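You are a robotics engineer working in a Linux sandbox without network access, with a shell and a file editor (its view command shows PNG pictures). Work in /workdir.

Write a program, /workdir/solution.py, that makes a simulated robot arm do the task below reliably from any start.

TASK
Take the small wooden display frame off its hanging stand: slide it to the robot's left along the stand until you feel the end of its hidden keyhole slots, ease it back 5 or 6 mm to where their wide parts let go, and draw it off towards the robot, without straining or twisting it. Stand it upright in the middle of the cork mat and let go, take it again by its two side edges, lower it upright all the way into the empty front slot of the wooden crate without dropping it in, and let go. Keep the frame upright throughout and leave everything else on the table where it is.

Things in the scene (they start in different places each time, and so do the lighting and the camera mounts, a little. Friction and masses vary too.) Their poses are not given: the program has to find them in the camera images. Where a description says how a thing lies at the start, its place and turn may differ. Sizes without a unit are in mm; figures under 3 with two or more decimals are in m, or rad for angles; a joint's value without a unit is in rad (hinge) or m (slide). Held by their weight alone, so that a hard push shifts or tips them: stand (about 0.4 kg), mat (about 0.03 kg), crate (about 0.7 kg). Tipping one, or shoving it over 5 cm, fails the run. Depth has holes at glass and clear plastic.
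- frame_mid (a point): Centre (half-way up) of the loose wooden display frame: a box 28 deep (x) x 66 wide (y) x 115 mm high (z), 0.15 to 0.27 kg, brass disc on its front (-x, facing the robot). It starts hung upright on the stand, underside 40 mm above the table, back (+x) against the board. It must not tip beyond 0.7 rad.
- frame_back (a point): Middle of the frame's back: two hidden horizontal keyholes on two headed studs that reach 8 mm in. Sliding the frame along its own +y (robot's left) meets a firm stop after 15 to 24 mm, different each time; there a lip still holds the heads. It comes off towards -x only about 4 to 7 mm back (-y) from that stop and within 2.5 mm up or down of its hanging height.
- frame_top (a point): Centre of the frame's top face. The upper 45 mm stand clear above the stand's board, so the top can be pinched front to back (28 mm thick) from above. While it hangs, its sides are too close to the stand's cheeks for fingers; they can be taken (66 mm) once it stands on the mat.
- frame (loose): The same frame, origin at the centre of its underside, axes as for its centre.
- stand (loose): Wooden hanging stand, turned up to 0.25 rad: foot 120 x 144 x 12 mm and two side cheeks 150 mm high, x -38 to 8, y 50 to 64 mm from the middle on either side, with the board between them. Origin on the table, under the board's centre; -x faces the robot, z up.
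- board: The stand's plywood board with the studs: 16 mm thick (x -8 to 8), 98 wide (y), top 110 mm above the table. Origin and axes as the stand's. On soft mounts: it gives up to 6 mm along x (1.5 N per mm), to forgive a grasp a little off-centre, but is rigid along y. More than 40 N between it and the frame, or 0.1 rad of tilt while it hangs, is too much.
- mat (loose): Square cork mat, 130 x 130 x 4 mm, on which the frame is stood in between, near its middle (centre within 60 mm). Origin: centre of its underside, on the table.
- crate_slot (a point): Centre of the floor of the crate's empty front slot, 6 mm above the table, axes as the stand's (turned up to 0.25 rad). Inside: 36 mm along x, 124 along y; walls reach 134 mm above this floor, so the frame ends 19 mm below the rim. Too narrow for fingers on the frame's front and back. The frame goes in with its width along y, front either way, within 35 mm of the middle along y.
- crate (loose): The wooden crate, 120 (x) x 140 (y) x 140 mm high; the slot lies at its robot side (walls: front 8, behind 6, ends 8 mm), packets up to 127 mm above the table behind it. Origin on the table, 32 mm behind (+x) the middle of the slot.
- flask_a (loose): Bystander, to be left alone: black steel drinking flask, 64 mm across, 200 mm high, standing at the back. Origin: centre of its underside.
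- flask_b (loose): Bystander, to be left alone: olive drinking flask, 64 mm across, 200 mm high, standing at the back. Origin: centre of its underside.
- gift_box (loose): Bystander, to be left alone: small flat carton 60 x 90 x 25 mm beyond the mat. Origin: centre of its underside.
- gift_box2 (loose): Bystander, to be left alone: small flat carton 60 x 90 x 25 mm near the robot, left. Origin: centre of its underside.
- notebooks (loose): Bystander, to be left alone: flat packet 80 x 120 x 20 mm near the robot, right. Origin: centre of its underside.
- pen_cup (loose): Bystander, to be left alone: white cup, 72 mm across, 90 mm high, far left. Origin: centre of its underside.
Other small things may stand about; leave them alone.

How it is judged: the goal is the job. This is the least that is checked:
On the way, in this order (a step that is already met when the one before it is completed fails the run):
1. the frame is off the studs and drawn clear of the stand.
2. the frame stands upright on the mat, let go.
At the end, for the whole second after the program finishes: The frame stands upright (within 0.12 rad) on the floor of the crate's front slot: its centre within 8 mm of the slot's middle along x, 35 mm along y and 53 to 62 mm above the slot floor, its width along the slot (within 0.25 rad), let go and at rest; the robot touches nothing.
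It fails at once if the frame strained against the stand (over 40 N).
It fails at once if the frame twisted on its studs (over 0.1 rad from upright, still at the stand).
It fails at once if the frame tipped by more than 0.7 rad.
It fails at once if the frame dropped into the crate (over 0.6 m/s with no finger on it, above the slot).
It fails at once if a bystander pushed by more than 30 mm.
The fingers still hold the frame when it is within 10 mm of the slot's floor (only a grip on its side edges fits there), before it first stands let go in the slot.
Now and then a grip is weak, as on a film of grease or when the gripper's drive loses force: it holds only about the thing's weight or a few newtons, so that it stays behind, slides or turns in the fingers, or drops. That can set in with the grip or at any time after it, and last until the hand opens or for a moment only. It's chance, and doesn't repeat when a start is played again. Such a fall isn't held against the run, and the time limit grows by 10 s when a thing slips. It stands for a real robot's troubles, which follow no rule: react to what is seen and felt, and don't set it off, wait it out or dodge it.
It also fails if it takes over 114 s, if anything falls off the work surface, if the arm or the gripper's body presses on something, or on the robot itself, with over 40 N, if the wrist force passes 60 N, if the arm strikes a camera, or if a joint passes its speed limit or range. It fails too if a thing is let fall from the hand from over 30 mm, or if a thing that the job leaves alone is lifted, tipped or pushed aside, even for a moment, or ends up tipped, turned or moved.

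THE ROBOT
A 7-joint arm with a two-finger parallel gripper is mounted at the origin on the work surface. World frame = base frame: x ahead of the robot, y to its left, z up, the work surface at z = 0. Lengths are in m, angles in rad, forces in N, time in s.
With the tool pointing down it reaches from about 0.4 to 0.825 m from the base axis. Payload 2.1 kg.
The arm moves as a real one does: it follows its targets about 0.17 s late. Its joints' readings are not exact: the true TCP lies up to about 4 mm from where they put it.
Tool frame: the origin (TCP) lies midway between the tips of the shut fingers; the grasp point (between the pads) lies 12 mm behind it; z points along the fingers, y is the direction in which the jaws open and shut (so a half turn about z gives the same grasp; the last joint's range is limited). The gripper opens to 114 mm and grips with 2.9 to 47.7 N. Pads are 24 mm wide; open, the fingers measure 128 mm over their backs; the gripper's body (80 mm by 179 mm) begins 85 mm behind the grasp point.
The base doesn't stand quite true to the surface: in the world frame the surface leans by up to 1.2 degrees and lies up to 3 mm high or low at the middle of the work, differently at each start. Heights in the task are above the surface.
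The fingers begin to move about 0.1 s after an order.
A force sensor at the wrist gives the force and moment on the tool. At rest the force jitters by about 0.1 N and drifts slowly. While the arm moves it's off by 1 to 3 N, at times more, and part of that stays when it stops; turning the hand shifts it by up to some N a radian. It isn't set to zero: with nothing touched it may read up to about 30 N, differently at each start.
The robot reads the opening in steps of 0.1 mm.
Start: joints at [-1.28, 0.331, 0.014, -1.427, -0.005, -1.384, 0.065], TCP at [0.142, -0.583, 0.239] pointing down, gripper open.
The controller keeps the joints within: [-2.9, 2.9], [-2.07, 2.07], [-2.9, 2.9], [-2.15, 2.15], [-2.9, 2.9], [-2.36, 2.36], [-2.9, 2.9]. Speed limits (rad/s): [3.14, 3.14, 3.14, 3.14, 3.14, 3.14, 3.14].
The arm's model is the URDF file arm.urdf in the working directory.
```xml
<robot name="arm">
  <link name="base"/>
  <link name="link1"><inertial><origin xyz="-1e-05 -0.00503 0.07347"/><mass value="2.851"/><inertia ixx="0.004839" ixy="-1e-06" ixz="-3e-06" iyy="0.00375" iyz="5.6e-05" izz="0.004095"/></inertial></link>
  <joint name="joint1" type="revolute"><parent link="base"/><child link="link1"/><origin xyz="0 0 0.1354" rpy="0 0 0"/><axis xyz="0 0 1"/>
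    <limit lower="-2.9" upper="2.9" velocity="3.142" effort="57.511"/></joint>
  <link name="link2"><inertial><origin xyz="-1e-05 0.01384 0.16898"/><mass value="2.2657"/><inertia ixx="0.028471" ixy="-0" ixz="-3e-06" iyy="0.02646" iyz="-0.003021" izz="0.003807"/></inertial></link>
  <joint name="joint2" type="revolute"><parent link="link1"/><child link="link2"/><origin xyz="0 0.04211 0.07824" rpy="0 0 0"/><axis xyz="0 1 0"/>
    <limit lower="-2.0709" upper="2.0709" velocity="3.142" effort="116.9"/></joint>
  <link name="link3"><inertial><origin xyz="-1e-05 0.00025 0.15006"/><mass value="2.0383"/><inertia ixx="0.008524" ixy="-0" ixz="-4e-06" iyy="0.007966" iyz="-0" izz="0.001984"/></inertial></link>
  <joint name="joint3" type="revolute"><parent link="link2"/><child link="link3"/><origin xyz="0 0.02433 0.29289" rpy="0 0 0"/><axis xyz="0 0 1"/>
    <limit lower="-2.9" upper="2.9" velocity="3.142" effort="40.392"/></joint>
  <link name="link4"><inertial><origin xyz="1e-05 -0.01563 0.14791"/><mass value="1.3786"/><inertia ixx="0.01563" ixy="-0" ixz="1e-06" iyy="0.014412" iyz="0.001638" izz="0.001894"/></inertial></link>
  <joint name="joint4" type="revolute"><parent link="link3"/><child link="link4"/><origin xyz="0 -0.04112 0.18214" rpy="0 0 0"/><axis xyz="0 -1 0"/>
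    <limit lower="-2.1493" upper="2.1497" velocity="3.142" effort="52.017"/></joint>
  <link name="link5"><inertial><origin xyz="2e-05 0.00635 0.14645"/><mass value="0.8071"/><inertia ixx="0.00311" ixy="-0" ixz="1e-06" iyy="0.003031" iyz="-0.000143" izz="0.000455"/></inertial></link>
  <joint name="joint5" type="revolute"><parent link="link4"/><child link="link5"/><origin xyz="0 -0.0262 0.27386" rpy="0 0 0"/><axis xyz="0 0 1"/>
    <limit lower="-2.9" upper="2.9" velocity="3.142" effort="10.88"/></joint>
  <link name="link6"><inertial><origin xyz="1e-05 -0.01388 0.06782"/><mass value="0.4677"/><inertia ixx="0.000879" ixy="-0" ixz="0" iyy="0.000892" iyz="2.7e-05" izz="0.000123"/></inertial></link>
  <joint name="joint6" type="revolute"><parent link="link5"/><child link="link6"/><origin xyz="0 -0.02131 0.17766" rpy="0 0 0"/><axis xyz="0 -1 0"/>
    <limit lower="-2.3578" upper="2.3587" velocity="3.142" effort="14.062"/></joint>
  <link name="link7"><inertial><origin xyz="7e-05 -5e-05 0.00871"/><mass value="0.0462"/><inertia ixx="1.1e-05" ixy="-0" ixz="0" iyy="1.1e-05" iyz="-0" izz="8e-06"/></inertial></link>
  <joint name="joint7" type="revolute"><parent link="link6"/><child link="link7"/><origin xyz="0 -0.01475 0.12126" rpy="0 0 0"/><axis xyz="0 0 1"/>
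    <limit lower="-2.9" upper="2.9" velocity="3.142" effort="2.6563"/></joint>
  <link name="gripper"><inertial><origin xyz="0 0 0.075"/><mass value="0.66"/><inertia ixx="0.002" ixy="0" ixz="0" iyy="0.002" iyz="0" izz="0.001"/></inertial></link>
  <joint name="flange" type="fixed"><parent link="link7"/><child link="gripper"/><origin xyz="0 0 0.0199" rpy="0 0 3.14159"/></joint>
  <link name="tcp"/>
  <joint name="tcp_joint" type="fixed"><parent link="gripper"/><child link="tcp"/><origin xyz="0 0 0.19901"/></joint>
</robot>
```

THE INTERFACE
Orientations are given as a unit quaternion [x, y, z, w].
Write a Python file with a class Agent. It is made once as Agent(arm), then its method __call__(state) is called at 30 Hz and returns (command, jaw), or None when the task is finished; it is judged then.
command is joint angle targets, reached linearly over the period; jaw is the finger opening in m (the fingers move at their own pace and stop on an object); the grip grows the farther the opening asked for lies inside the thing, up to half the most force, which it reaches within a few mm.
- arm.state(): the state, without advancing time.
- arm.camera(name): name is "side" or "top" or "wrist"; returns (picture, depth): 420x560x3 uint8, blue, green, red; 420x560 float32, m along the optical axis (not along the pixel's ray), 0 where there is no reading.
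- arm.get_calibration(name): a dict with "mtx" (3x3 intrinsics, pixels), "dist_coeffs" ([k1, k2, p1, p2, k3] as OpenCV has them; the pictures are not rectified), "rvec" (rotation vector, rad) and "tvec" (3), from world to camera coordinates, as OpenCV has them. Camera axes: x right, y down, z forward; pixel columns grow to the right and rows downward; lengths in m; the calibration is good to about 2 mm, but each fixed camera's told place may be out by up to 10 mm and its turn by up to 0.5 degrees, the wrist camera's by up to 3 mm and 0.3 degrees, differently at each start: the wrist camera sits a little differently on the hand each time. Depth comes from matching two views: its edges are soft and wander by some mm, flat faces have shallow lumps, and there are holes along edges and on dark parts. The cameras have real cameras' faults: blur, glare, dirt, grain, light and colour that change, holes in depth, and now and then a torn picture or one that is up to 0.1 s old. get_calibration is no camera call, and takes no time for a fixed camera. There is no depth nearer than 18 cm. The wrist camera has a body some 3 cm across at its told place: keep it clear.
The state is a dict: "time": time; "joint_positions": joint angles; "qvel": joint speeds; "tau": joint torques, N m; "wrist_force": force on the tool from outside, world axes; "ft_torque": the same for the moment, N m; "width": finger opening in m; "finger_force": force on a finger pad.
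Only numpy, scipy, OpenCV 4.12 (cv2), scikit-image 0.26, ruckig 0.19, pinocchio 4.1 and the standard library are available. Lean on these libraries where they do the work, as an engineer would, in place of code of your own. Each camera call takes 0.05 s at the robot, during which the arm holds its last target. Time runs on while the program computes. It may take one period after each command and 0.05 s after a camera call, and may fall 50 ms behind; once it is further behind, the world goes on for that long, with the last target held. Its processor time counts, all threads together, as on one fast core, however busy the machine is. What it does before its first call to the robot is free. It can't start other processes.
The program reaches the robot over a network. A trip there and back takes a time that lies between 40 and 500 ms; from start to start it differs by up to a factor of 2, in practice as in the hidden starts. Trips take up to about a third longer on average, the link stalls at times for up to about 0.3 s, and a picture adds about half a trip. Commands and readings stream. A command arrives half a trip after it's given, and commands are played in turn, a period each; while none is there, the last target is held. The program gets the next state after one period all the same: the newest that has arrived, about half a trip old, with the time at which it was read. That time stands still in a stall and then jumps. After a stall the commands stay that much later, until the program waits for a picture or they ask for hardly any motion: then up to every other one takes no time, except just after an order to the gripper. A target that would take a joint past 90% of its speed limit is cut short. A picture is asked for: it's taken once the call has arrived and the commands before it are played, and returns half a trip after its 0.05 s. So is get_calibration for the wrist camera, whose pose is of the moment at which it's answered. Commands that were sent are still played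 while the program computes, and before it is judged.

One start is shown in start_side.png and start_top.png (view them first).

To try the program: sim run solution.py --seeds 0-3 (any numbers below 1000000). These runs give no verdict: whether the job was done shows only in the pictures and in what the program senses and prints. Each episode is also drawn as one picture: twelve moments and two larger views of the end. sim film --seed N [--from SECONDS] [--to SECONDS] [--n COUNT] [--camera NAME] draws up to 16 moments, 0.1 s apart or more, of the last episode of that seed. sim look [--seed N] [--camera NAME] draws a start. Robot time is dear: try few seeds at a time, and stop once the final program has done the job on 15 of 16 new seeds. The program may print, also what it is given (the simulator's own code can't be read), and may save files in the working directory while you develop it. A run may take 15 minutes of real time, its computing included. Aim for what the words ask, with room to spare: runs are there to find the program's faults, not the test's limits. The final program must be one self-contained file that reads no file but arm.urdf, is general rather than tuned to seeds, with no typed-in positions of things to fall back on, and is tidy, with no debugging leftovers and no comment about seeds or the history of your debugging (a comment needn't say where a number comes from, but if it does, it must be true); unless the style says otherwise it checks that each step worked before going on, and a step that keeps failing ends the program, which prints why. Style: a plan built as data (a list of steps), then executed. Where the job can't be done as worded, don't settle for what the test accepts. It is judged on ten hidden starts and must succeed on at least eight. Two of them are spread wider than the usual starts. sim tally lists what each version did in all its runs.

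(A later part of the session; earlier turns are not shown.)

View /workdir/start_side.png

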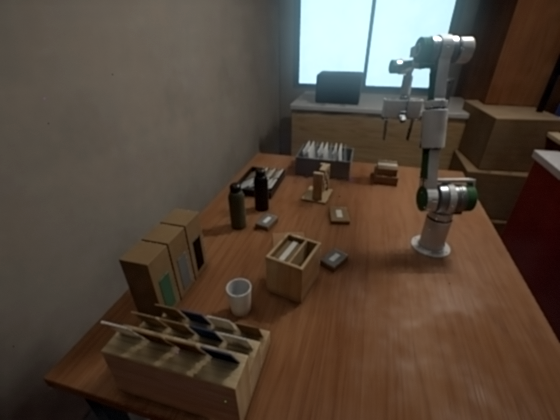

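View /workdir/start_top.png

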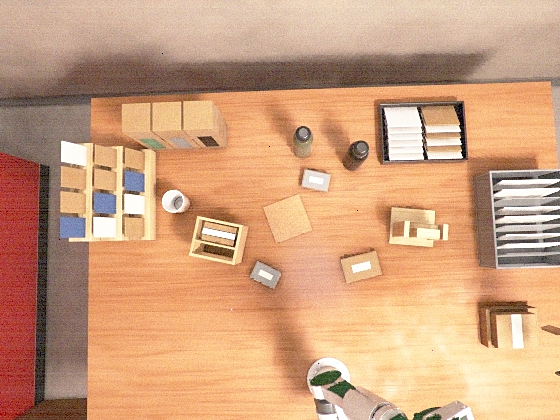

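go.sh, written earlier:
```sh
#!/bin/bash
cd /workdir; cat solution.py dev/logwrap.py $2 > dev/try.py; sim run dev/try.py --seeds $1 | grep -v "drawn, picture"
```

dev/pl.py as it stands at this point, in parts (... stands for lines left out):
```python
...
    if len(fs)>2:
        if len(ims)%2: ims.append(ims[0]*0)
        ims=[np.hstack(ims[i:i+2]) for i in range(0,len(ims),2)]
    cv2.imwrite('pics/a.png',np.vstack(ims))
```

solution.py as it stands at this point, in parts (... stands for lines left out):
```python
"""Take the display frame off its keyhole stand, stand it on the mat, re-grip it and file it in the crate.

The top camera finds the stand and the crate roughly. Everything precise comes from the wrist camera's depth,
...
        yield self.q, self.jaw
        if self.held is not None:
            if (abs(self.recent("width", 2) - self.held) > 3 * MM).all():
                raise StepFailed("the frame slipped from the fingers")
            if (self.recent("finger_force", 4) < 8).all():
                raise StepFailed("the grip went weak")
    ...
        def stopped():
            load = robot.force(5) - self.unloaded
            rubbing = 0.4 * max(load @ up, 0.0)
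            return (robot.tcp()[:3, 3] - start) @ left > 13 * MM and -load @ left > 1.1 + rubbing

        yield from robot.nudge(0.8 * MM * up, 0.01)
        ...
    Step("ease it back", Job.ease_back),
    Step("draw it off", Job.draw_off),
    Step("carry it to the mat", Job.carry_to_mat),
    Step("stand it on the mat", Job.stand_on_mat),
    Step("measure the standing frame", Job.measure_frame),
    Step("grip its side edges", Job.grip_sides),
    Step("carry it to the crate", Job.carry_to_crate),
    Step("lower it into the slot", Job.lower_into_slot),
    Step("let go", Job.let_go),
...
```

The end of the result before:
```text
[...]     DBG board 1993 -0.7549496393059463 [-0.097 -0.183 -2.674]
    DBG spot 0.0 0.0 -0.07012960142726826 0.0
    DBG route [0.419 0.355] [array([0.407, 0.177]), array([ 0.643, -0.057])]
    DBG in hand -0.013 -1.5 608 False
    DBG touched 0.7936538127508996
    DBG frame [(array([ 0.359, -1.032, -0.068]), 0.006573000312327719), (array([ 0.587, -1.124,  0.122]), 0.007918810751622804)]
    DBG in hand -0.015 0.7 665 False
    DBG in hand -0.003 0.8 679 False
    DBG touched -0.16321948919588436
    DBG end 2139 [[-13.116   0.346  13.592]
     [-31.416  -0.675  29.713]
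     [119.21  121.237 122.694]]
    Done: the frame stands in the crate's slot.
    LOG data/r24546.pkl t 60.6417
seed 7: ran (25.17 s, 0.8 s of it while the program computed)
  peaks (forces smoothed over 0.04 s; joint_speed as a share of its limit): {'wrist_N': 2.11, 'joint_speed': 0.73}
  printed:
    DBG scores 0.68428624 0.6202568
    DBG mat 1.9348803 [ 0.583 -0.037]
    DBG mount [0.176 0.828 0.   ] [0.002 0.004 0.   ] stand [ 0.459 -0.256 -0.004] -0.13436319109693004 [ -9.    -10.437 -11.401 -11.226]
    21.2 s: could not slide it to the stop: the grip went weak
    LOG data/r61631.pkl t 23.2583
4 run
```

```bash
cd /workdir; python dev/pl.py pinch draw 11419 24444 24546; cp pics/a.png pics/b.png; python - <<'E'
import sys;sys.path.insert(0,'dev')
from pl import *
ims=[plot(f,*span(f,'lower it','let go'),w=1000) for f in ('11419','24444')]+[plot('24546',*span('24546','stand it on','stand it on'),w=1000),plot('61631',17,24,w=1000)]
cv2.imwrite('pics/a.png',np.vstack([np.hstack(ims[:2]),np.hstack(ims[2:])]))
E
```

View /workdir/pics/b.png

View /workdir/pics/a.png

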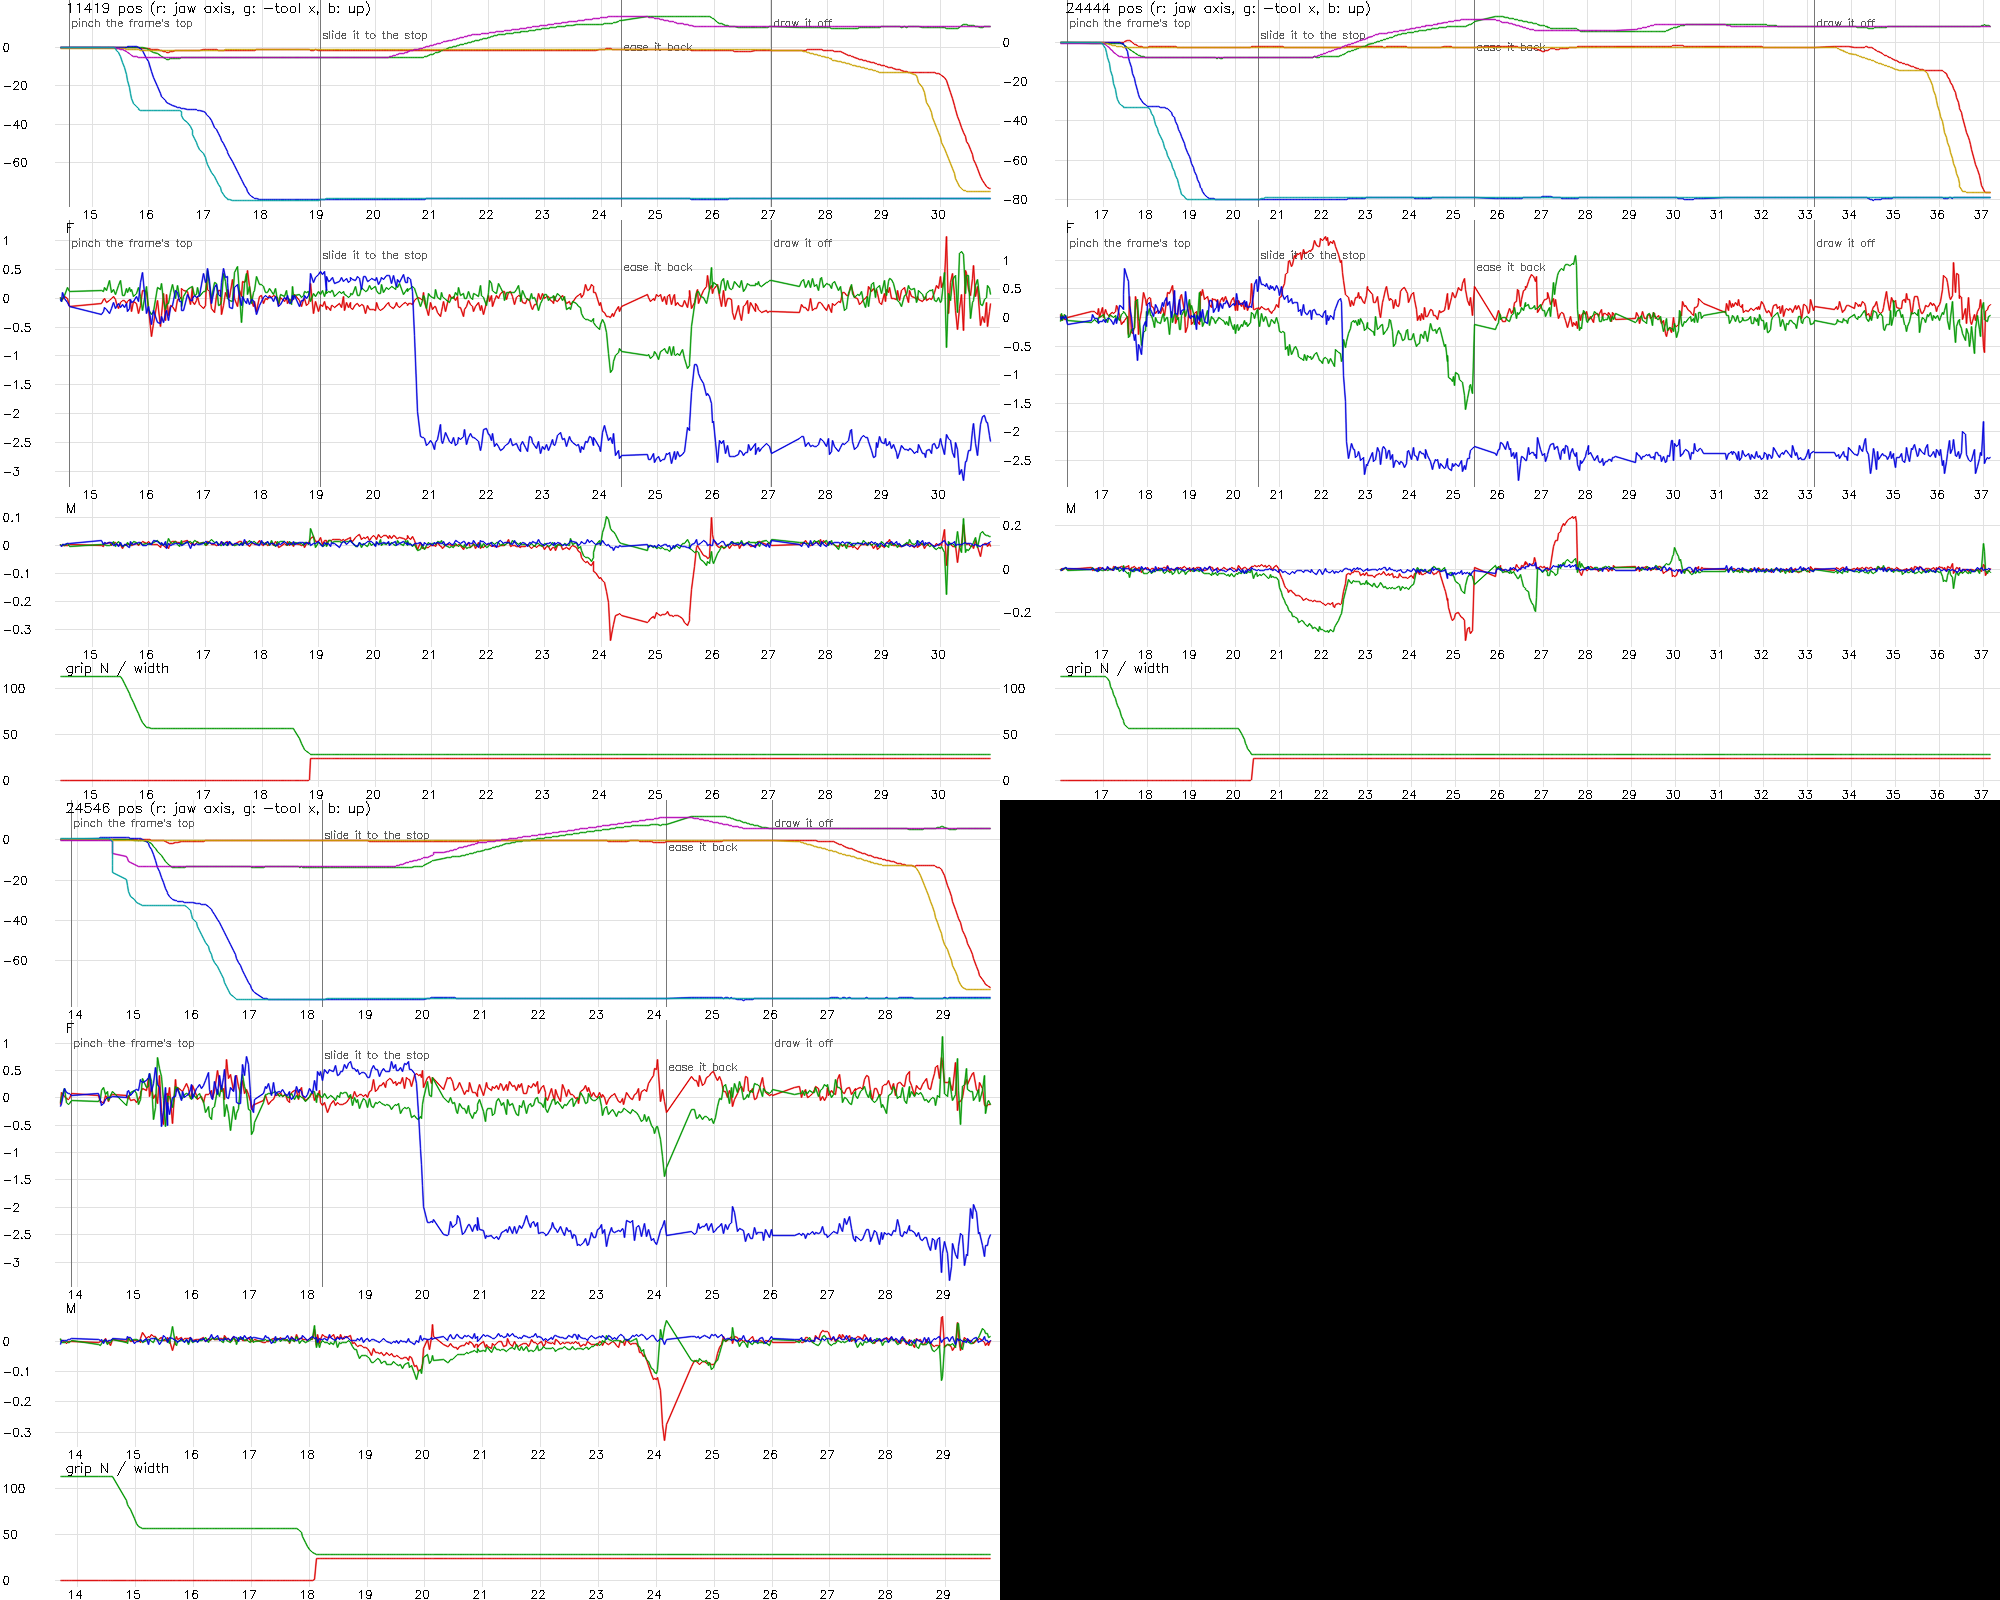

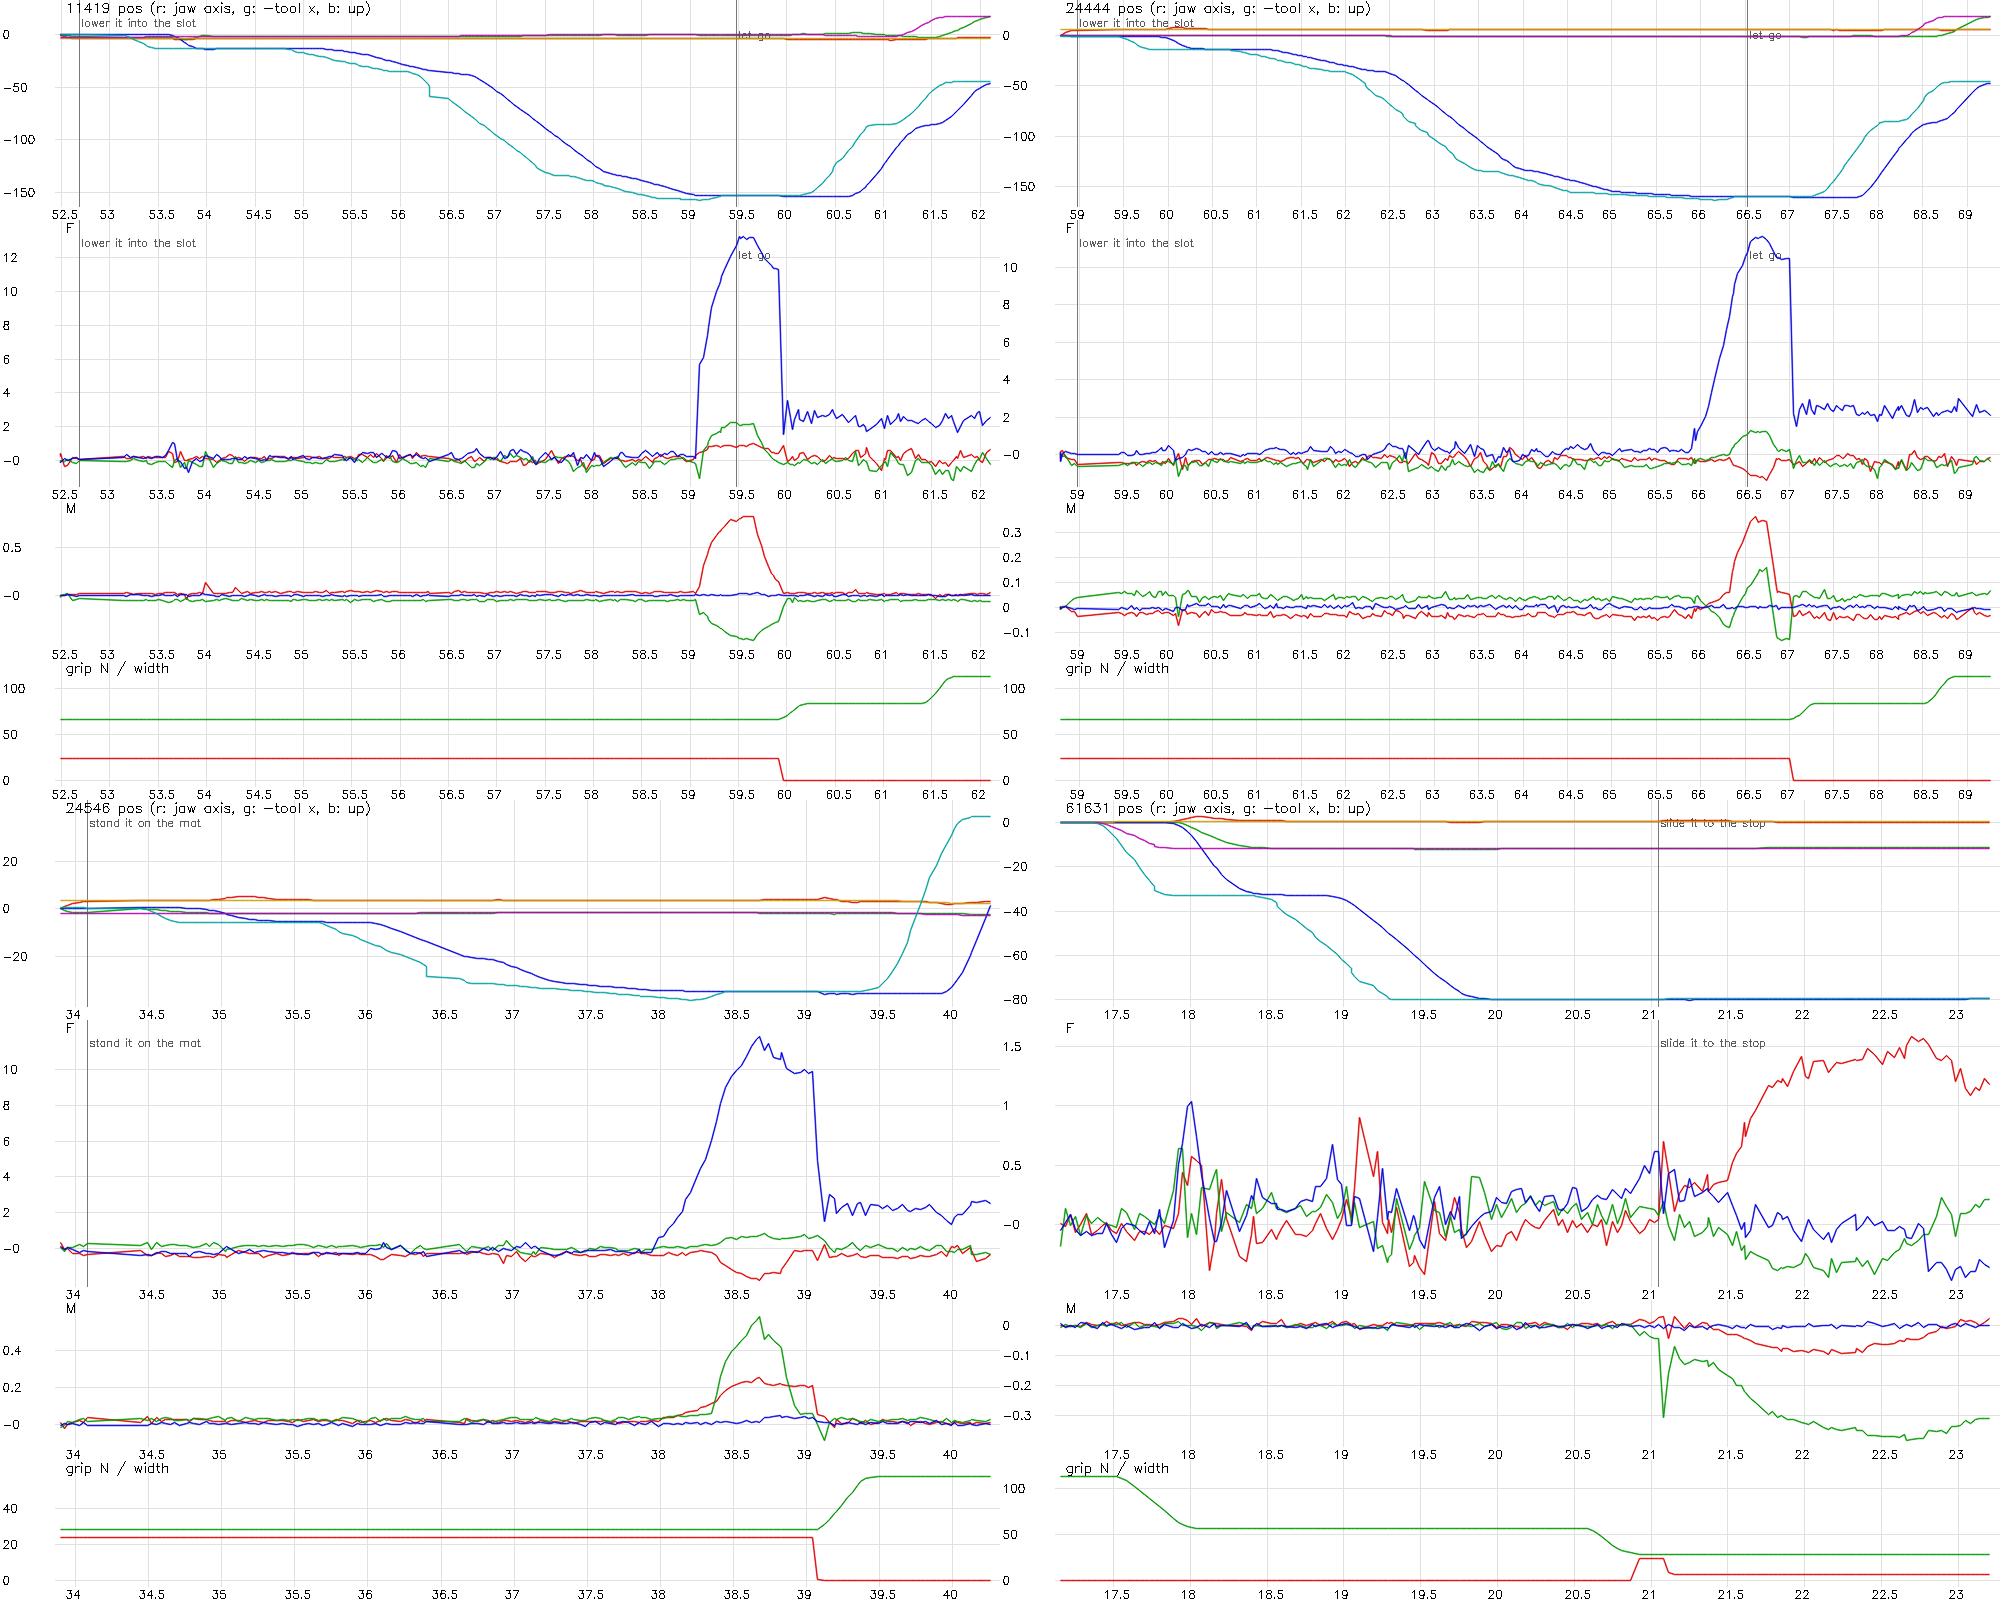

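```bash
cd /workdir; python - <<'E'
import sys;sys.path.insert(0,'dev')
from pl import *
cv2.imwrite('pics/a.png',plot('11419',*span('11419','grip its','carry it to the crate')))
E
cat > dev/observe.py <<'E'

def _tick(self):
    yield self.q, self.jaw
    if self.held is not None:
        if (abs(self.recent("width", 2) - self.held) > 3 * MM).all(): raise StepFailed("slipped from the fingers")
        w=bool((self.recent("finger_force", 2) < 15).all())
        if w!=getattr(self,'w',False): print('WEAK',w,self.state['time'],self.state['finger_force']); self.w=w
Robot.tick=_tick
E
python - <<'E'
s=open('/workdir/solution.py').read()
s=s.replace("-load @ left > 1.1 + rubbing","-load @ left > 0.8 + rubbing")
open('/workdir/solution.py','w').write(s)
E
dev/go.sh 8-15 dev/observe.py
```

View /workdir/pics/a.png

```text
seed 8: ran (60.83 s, 0.95 s of it while the program computed)
  peaks (forces smoothed over 0.04 s; joint_speed as a share of its limit): {'wrist_N': 9.03, 'joint_speed': 0.72}
  printed:
    DBG scores 0.68333286 0.6424437
    DBG mat 1.9256151 [0.483 0.032]
    DBG mount [0.263 1.293 0.   ] [0.003 0.001 0.   ] stand [0.551 0.266 0.002] 0.14905133749400964 [ -9.    -11.917 -12.627 -11.121]
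    DBG stop felt 23.53751397176987
    DBG place 12.159648515448263 [4.921 3.575] 0.8681443069956636
    DBG place 6.89173293131446 [ 0.63  -0.044] 1.0046895813625794
    DBG in hand -0.01 -0.8 615 False
    DBG board 2001 -1.632779988175015 [ 0.173 -0.093 -2.67 ]
    DBG spot 0.0 0.0 0.043978298558715705 0.0
    DBG route [0.453 0.264] [array([0.483, 0.033])]
    DBG in hand -0.012 -0.7 617 False
    DBG touched -0.20316395770474116
    DBG frame [(array([-0.319, -0.725, -0.975]), -0.011313405514127533), (array([-0.021, -1.172, -0.785]), -0.003997178305184054)]
    DBG in hand 0.044 2.2 737 False
    DBG in hand 0.039 2.2 775 False
    DBG touched 2.3967732493148515
    DBG end 2130 [[-12.834   0.963  13.45 ]
     [-31.257  -1.296  30.198]
     [119.248 121.114 122.714]]
    Done: the frame stands in the crate's slot.
    LOG data/r22320.pkl t 59.1083
seed 9: ran (62.04 s, 0.88 s of it while the program computed)
  peaks (forces smoothed over 0.04 s; joint_speed as a share of its limit): {'wrist_N': 10.14, 'joint_speed': 0.73}
  printed:
    DBG scores 0.64955354 0.6464576
    DBG mat 1.9765545 [0.527 0.052]
    DBG mount [ 0.168 -0.509  0.   ] [ 0.001 -0.003  0.   ] stand [ 0.52  -0.21   0.002] 0.13636130902269689 [-9.    -9.111 -9.386 -9.72 ]
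    DBG stop felt 21.251590563320555
    DBG place 11.642266116498586 [1.229 1.364] -0.06043159554246458
    DBG place 7.251087523277549 [-0.115  0.2  ] 0.22993429106297292
    DBG place 6.024215739975011 [-0.234 -0.069] 0.06314669871616996
    DBG in hand -0.002 -0.2 597 False
    DBG board 2031 -0.6785025756918528 [ 0.01  -0.028 -2.438]
    DBG spot 0.0 0.0 0.17514298778923826 0.0
    DBG route [ 0.423 -0.216] [array([ 0.407, -0.068]), array([0.528, 0.053])]
    DBG in hand -0.003 0.1 618 False
    DBG touched 1.4641471185063981
    DBG frame [(array([0.885, 0.154, 0.939]), 0.0029927070368357825), (array([0.979, 0.115, 1.012]), -0.003069985423461715)]
    DBG in hand -0.005 0.2 671 False
    DBG in hand 0.011 0.1 684 False
    DBG touched 0.07737189994906635
    DBG end 2259 [[-13.312   0.019  13.228]
     [-31.926  -0.825  30.469]
     [119.416 120.976 122.596]]
    Done: the frame stands in the crate's slot.
    LOG data/r86730.pkl t 60.3583
seed 10: ran (63.97 s, 0.92 s of it while the program computed)
  peaks (forces smoothed over 0.04 s; joint_speed as a share of its limit): {'wrist_N': 10.52, 'joint_speed': 0.71}
  printed:
    DBG scores 0.6125361 0.59080595
    DBG mat 1.816251 [ 0.417 -0.042]
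    DBG mount [1.085 2.899 0.   ] [-0.003 -0.    -0.   ] stand [0.624 0.235 0.002] -0.1734582252623232 [-9.    -6.673 -6.55  -6.124]
    DBG stop felt 21.75604077372832
    DBG place 11.980840042345356 [1.381 1.47 ] -3.7534233818212
    DBG place 6.687517508122048 [0.724 0.296] -3.6696363986258076
    DBG in hand 0.066 1.3 761 False
    DBG board 849 -48.67442135724398 [ 0.179 -0.103 -2.17 ]
    DBG spot 0.0 0.0 0.0013324964102508913 0.0
    DBG route [0.552 0.253] None
    DBG in hand -0.018 0.5 604 False
    DBG touched 4.866475220212163
    DBG frame [(array([-1.461, -0.895, -1.737]), 0.004520543048004142), (array([-1.097, -0.422, -1.556]), 0.0026607575204100555)]
    DBG in hand -0.007 0.5 718 False
    DBG in hand -0.003 0.5 707 False
    DBG touched 0.038448573039168155
    DBG end 2145 [[-12.804   0.803  13.37 ]
     [-30.434   0.465  31.237]
     [119.047 121.061 122.644]]
    Done: the frame stands in the crate's slot.
    LOG data/r53485.pkl t 62.0917
seed 11: ran (31.1 s, 0.87 s of it while the program computed)
  peaks (forces smoothed over 0.04 s; joint_speed as a share of its limit): {'wrist_N': 2.25, 'joint_speed': 0.71}
  printed:
    DBG scores 0.674605 0.5899651
    DBG mat 1.9261447 [0.473 0.022]
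    DBG mount [ 1.312 -0.683  0.   ] [0.003 0.002 0.   ] stand [ 0.432  0.204 -0.004] -0.23526629175189934 [ -9.    -10.729  -9.753  -9.391]
    DBG stop felt 17.997105724792664
    DBG place 8.658559400874683 [3.706 3.88 ] 0.8726807491168316
    DBG place 5.467667842565062 [-2.384 -2.47 ] 1.1399136283969813
    DBG place 5.316429294436577 [-2.097 -2.229] 1.3040728733134423
    DBG place 4.97394279758552 [-2.511 -2.194] 0.949769908259052
    27.4 s: could not ease it back: the frame does not follow the fingers back
    LOG data/r59041.pkl t 29.4
seed 12: ran (63.1 s, 0.89 s of it while the program computed)
  peaks (forces smoothed over 0.04 s; joint_speed as a share of its limit): {'wrist_N': 10.52, 'joint_speed': 0.74}
  printed:
    DBG scores 0.6235906 0.5563167
    DBG mat 1.9261447 [0.473 0.037]
    DBG mount [-1.063  0.706  0.   ] [-0.002  0.001  0.   ] stand [ 0.461 -0.216  0.005] -0.15781351495673632 [ -9.    -13.584 -15.509 -14.198]
    DBG stop felt 25.60715395460956
    DBG place 11.67970624769469 [1.923 2.214] 0.7417827714372152
    DBG place 6.982634656262365 [0.213 0.287] 0.961163204706704
    DBG in hand -0.012 -0.5 586 False
    DBG board 2025 -0.8894669814970002 [ 0.129 -0.194 -1.953]
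    DBG spot 0.0 0.0 -0.1741857231839969 0.0
    DBG route [ 0.366 -0.19 ] [array([ 0.397, -0.037]), array([0.472, 0.038])]
    DBG in hand -0.009 -0.7 589 False
    DBG touched 1.2125426535448263
    DBG frame [(array([ 0.566, -0.467,  0.583]), 0.010313814011338036), (array([ 1.148, -0.356,  0.735]), -0.0031408064126164387)]
    DBG in hand 0.003 0.1 698 False
    DBG in hand 0.014 0.1 708 False
    DBG touched 0.13458220914708274
    DBG end 2246 [[-13.359   0.238  13.414]
     [-31.624  -0.307  30.223]
     [119.562 121.225 122.74 ]]
    Done: the frame stands in the crate's slot.
    LOG data/r28867.pkl t 61.325
seed 13: ran (68.15 s, 0.87 s of it while the program computed)
  peaks (forces smoothed over 0.04 s; joint_speed as a share of its limit): {'wrist_N': 10.89, 'joint_speed': 0.73}
  printed:
    DBG scores 0.7192057 0.63525814
    DBG mat 1.9497784 [ 0.532 -0.068]
    DBG mount [ 0.105 -0.609  0.   ] [ 0.003 -0.002 -0.   ] stand [ 0.511 -0.317 -0.   ] -0.11499178564886049 [ -9.    -11.108 -11.285 -11.364]
    DBG stop felt 23.110327155497213
    DBG place 12.460078951478964 [2.722 1.995] 0.3581462475695609
    DBG place 7.51327981520375 [1.382 0.224] 0.44209168435474844
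    DBG in hand 0.004 -0.5 591 False
    DBG board 2009 -1.249921743517901 [-0.046  0.075 -2.133]
    DBG spot 0.0 0.0 -0.18040233324681224 0.0
    DBG route [ 0.416 -0.295] [array([ 0.427, -0.228]), array([ 0.438, -0.218]), array([ 0.533, -0.067])]
    DBG in hand -0.001 -0.4 587 False
    DBG touched 0.5521221904807166
    DBG frame [(array([ 0.692, -0.429,  0.129]), -0.0055982882148102285), (array([0.976, 0.127, 0.281]), -0.0013207571721073241)]
    DBG in hand -0.002 0.2 713 False
    DBG in hand 0.004 0.1 715 False
    DBG touched 0.044039137270912576
    DBG end 2194 [[-12.959   0.313  13.393]
     [-31.326  -0.585  30.302]
     [119.465 121.167 122.661]]
    Done: the frame stands in the crate's slot.
    LOG data/r18953.pkl t 66.2
seed 14: ran (46.64 s, 0.79 s of it while the program computed)
  peaks (forces smoothed over 0.04 s; joint_speed as a share of its limit): {'wrist_N': 36.67, 'joint_speed': 0.74}
  printed:
    DBG scores 0.68095434 0.6082449
    DBG mat 1.9143279 [ 0.552 -0.112]
    DBG mount [ 0.831 -0.071  0.   ] [-0.002 -0.002 -0.   ] stand [ 0.555 -0.363  0.005] 0.18417715439812726 [-9.    -6.557 -6.256 -6.533]
    DBG stop felt 14.538793456643056
    DBG place 7.356819412933341 [3.345 3.346] 0.5033646608657936
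    DBG place 1.7964965057644389 [0.292 0.734] 0.3441005433995463
    DBG in hand 0.0 -0.3 657 False
    DBG board 423 -42.26982775549504 [ 0.814  0.055 -1.804]
    DBG spot 0.0 0.0 0.14921462840662697 0.0
    DBG route [ 0.489 -0.369] None
    DBG in hand -0.011 -0.3 628 False
    DBG touched 37.017636359305925
    42.8 s: could not measure the standing frame: the depth picture does not fit its shape
    LOG data/r25530.pkl t 44.8667
seed 15: ran (66.18 s, 0.88 s of it while the program computed)
  peaks (forces smoothed over 0.04 s; joint_speed as a share of its limit): {'wrist_N': 11.53, 'joint_speed': 0.72}
  printed:
    DBG scores 0.69457126 0.59473956
    DBG mat 1.3366103 [0.637 0.037]
    DBG mount [-0.596  3.073  0.   ] [-0.001  0.005 -0.   ] stand [0.476 0.373 0.005] -0.229723800649122 [-9.    -6.801 -5.122 -6.435]
    DBG stop felt 18.66808285978884
    DBG place 11.995371504736008 [2.46  1.901] 0.7641444947827267
    DBG place 6.1790071123867945 [1.532 0.445] 0.8165870249276486
    DBG in hand -0.002 -0.8 597 False
    DBG board 2001 -1.2277263007359207 [-0.093 -0.196 -2.197]
    DBG spot 0.0 0.0 -0.1521287827303791 0.0
    DBG route [0.383 0.405] [array([0.378, 0.403]), array([0.338, 0.363]), array([0.427, 0.233]), array([0.638, 0.037])]
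    DBG in hand -0.003 -0.9 586 False
    DBG touched 1.6824289085689836
    DBG frame [(array([ 0.177, -0.602,  1.062]), -0.007023950187166146), (array([ 0.605, -0.191,  1.163]), -0.0036789631684479994)]
    DBG in hand 0.004 0.2 678 False
    DBG in hand 0.01 0.3 686 False
    DBG touched -0.30422020001795447
    DBG end 2205 [[-13.336   0.533  13.304]
     [-30.251   0.476  30.221]
     [119.144 120.974 122.461]]
    Done: the frame stands in the crate's slot.
    LOG data/r47828.pkl t 64.3
8 run
```

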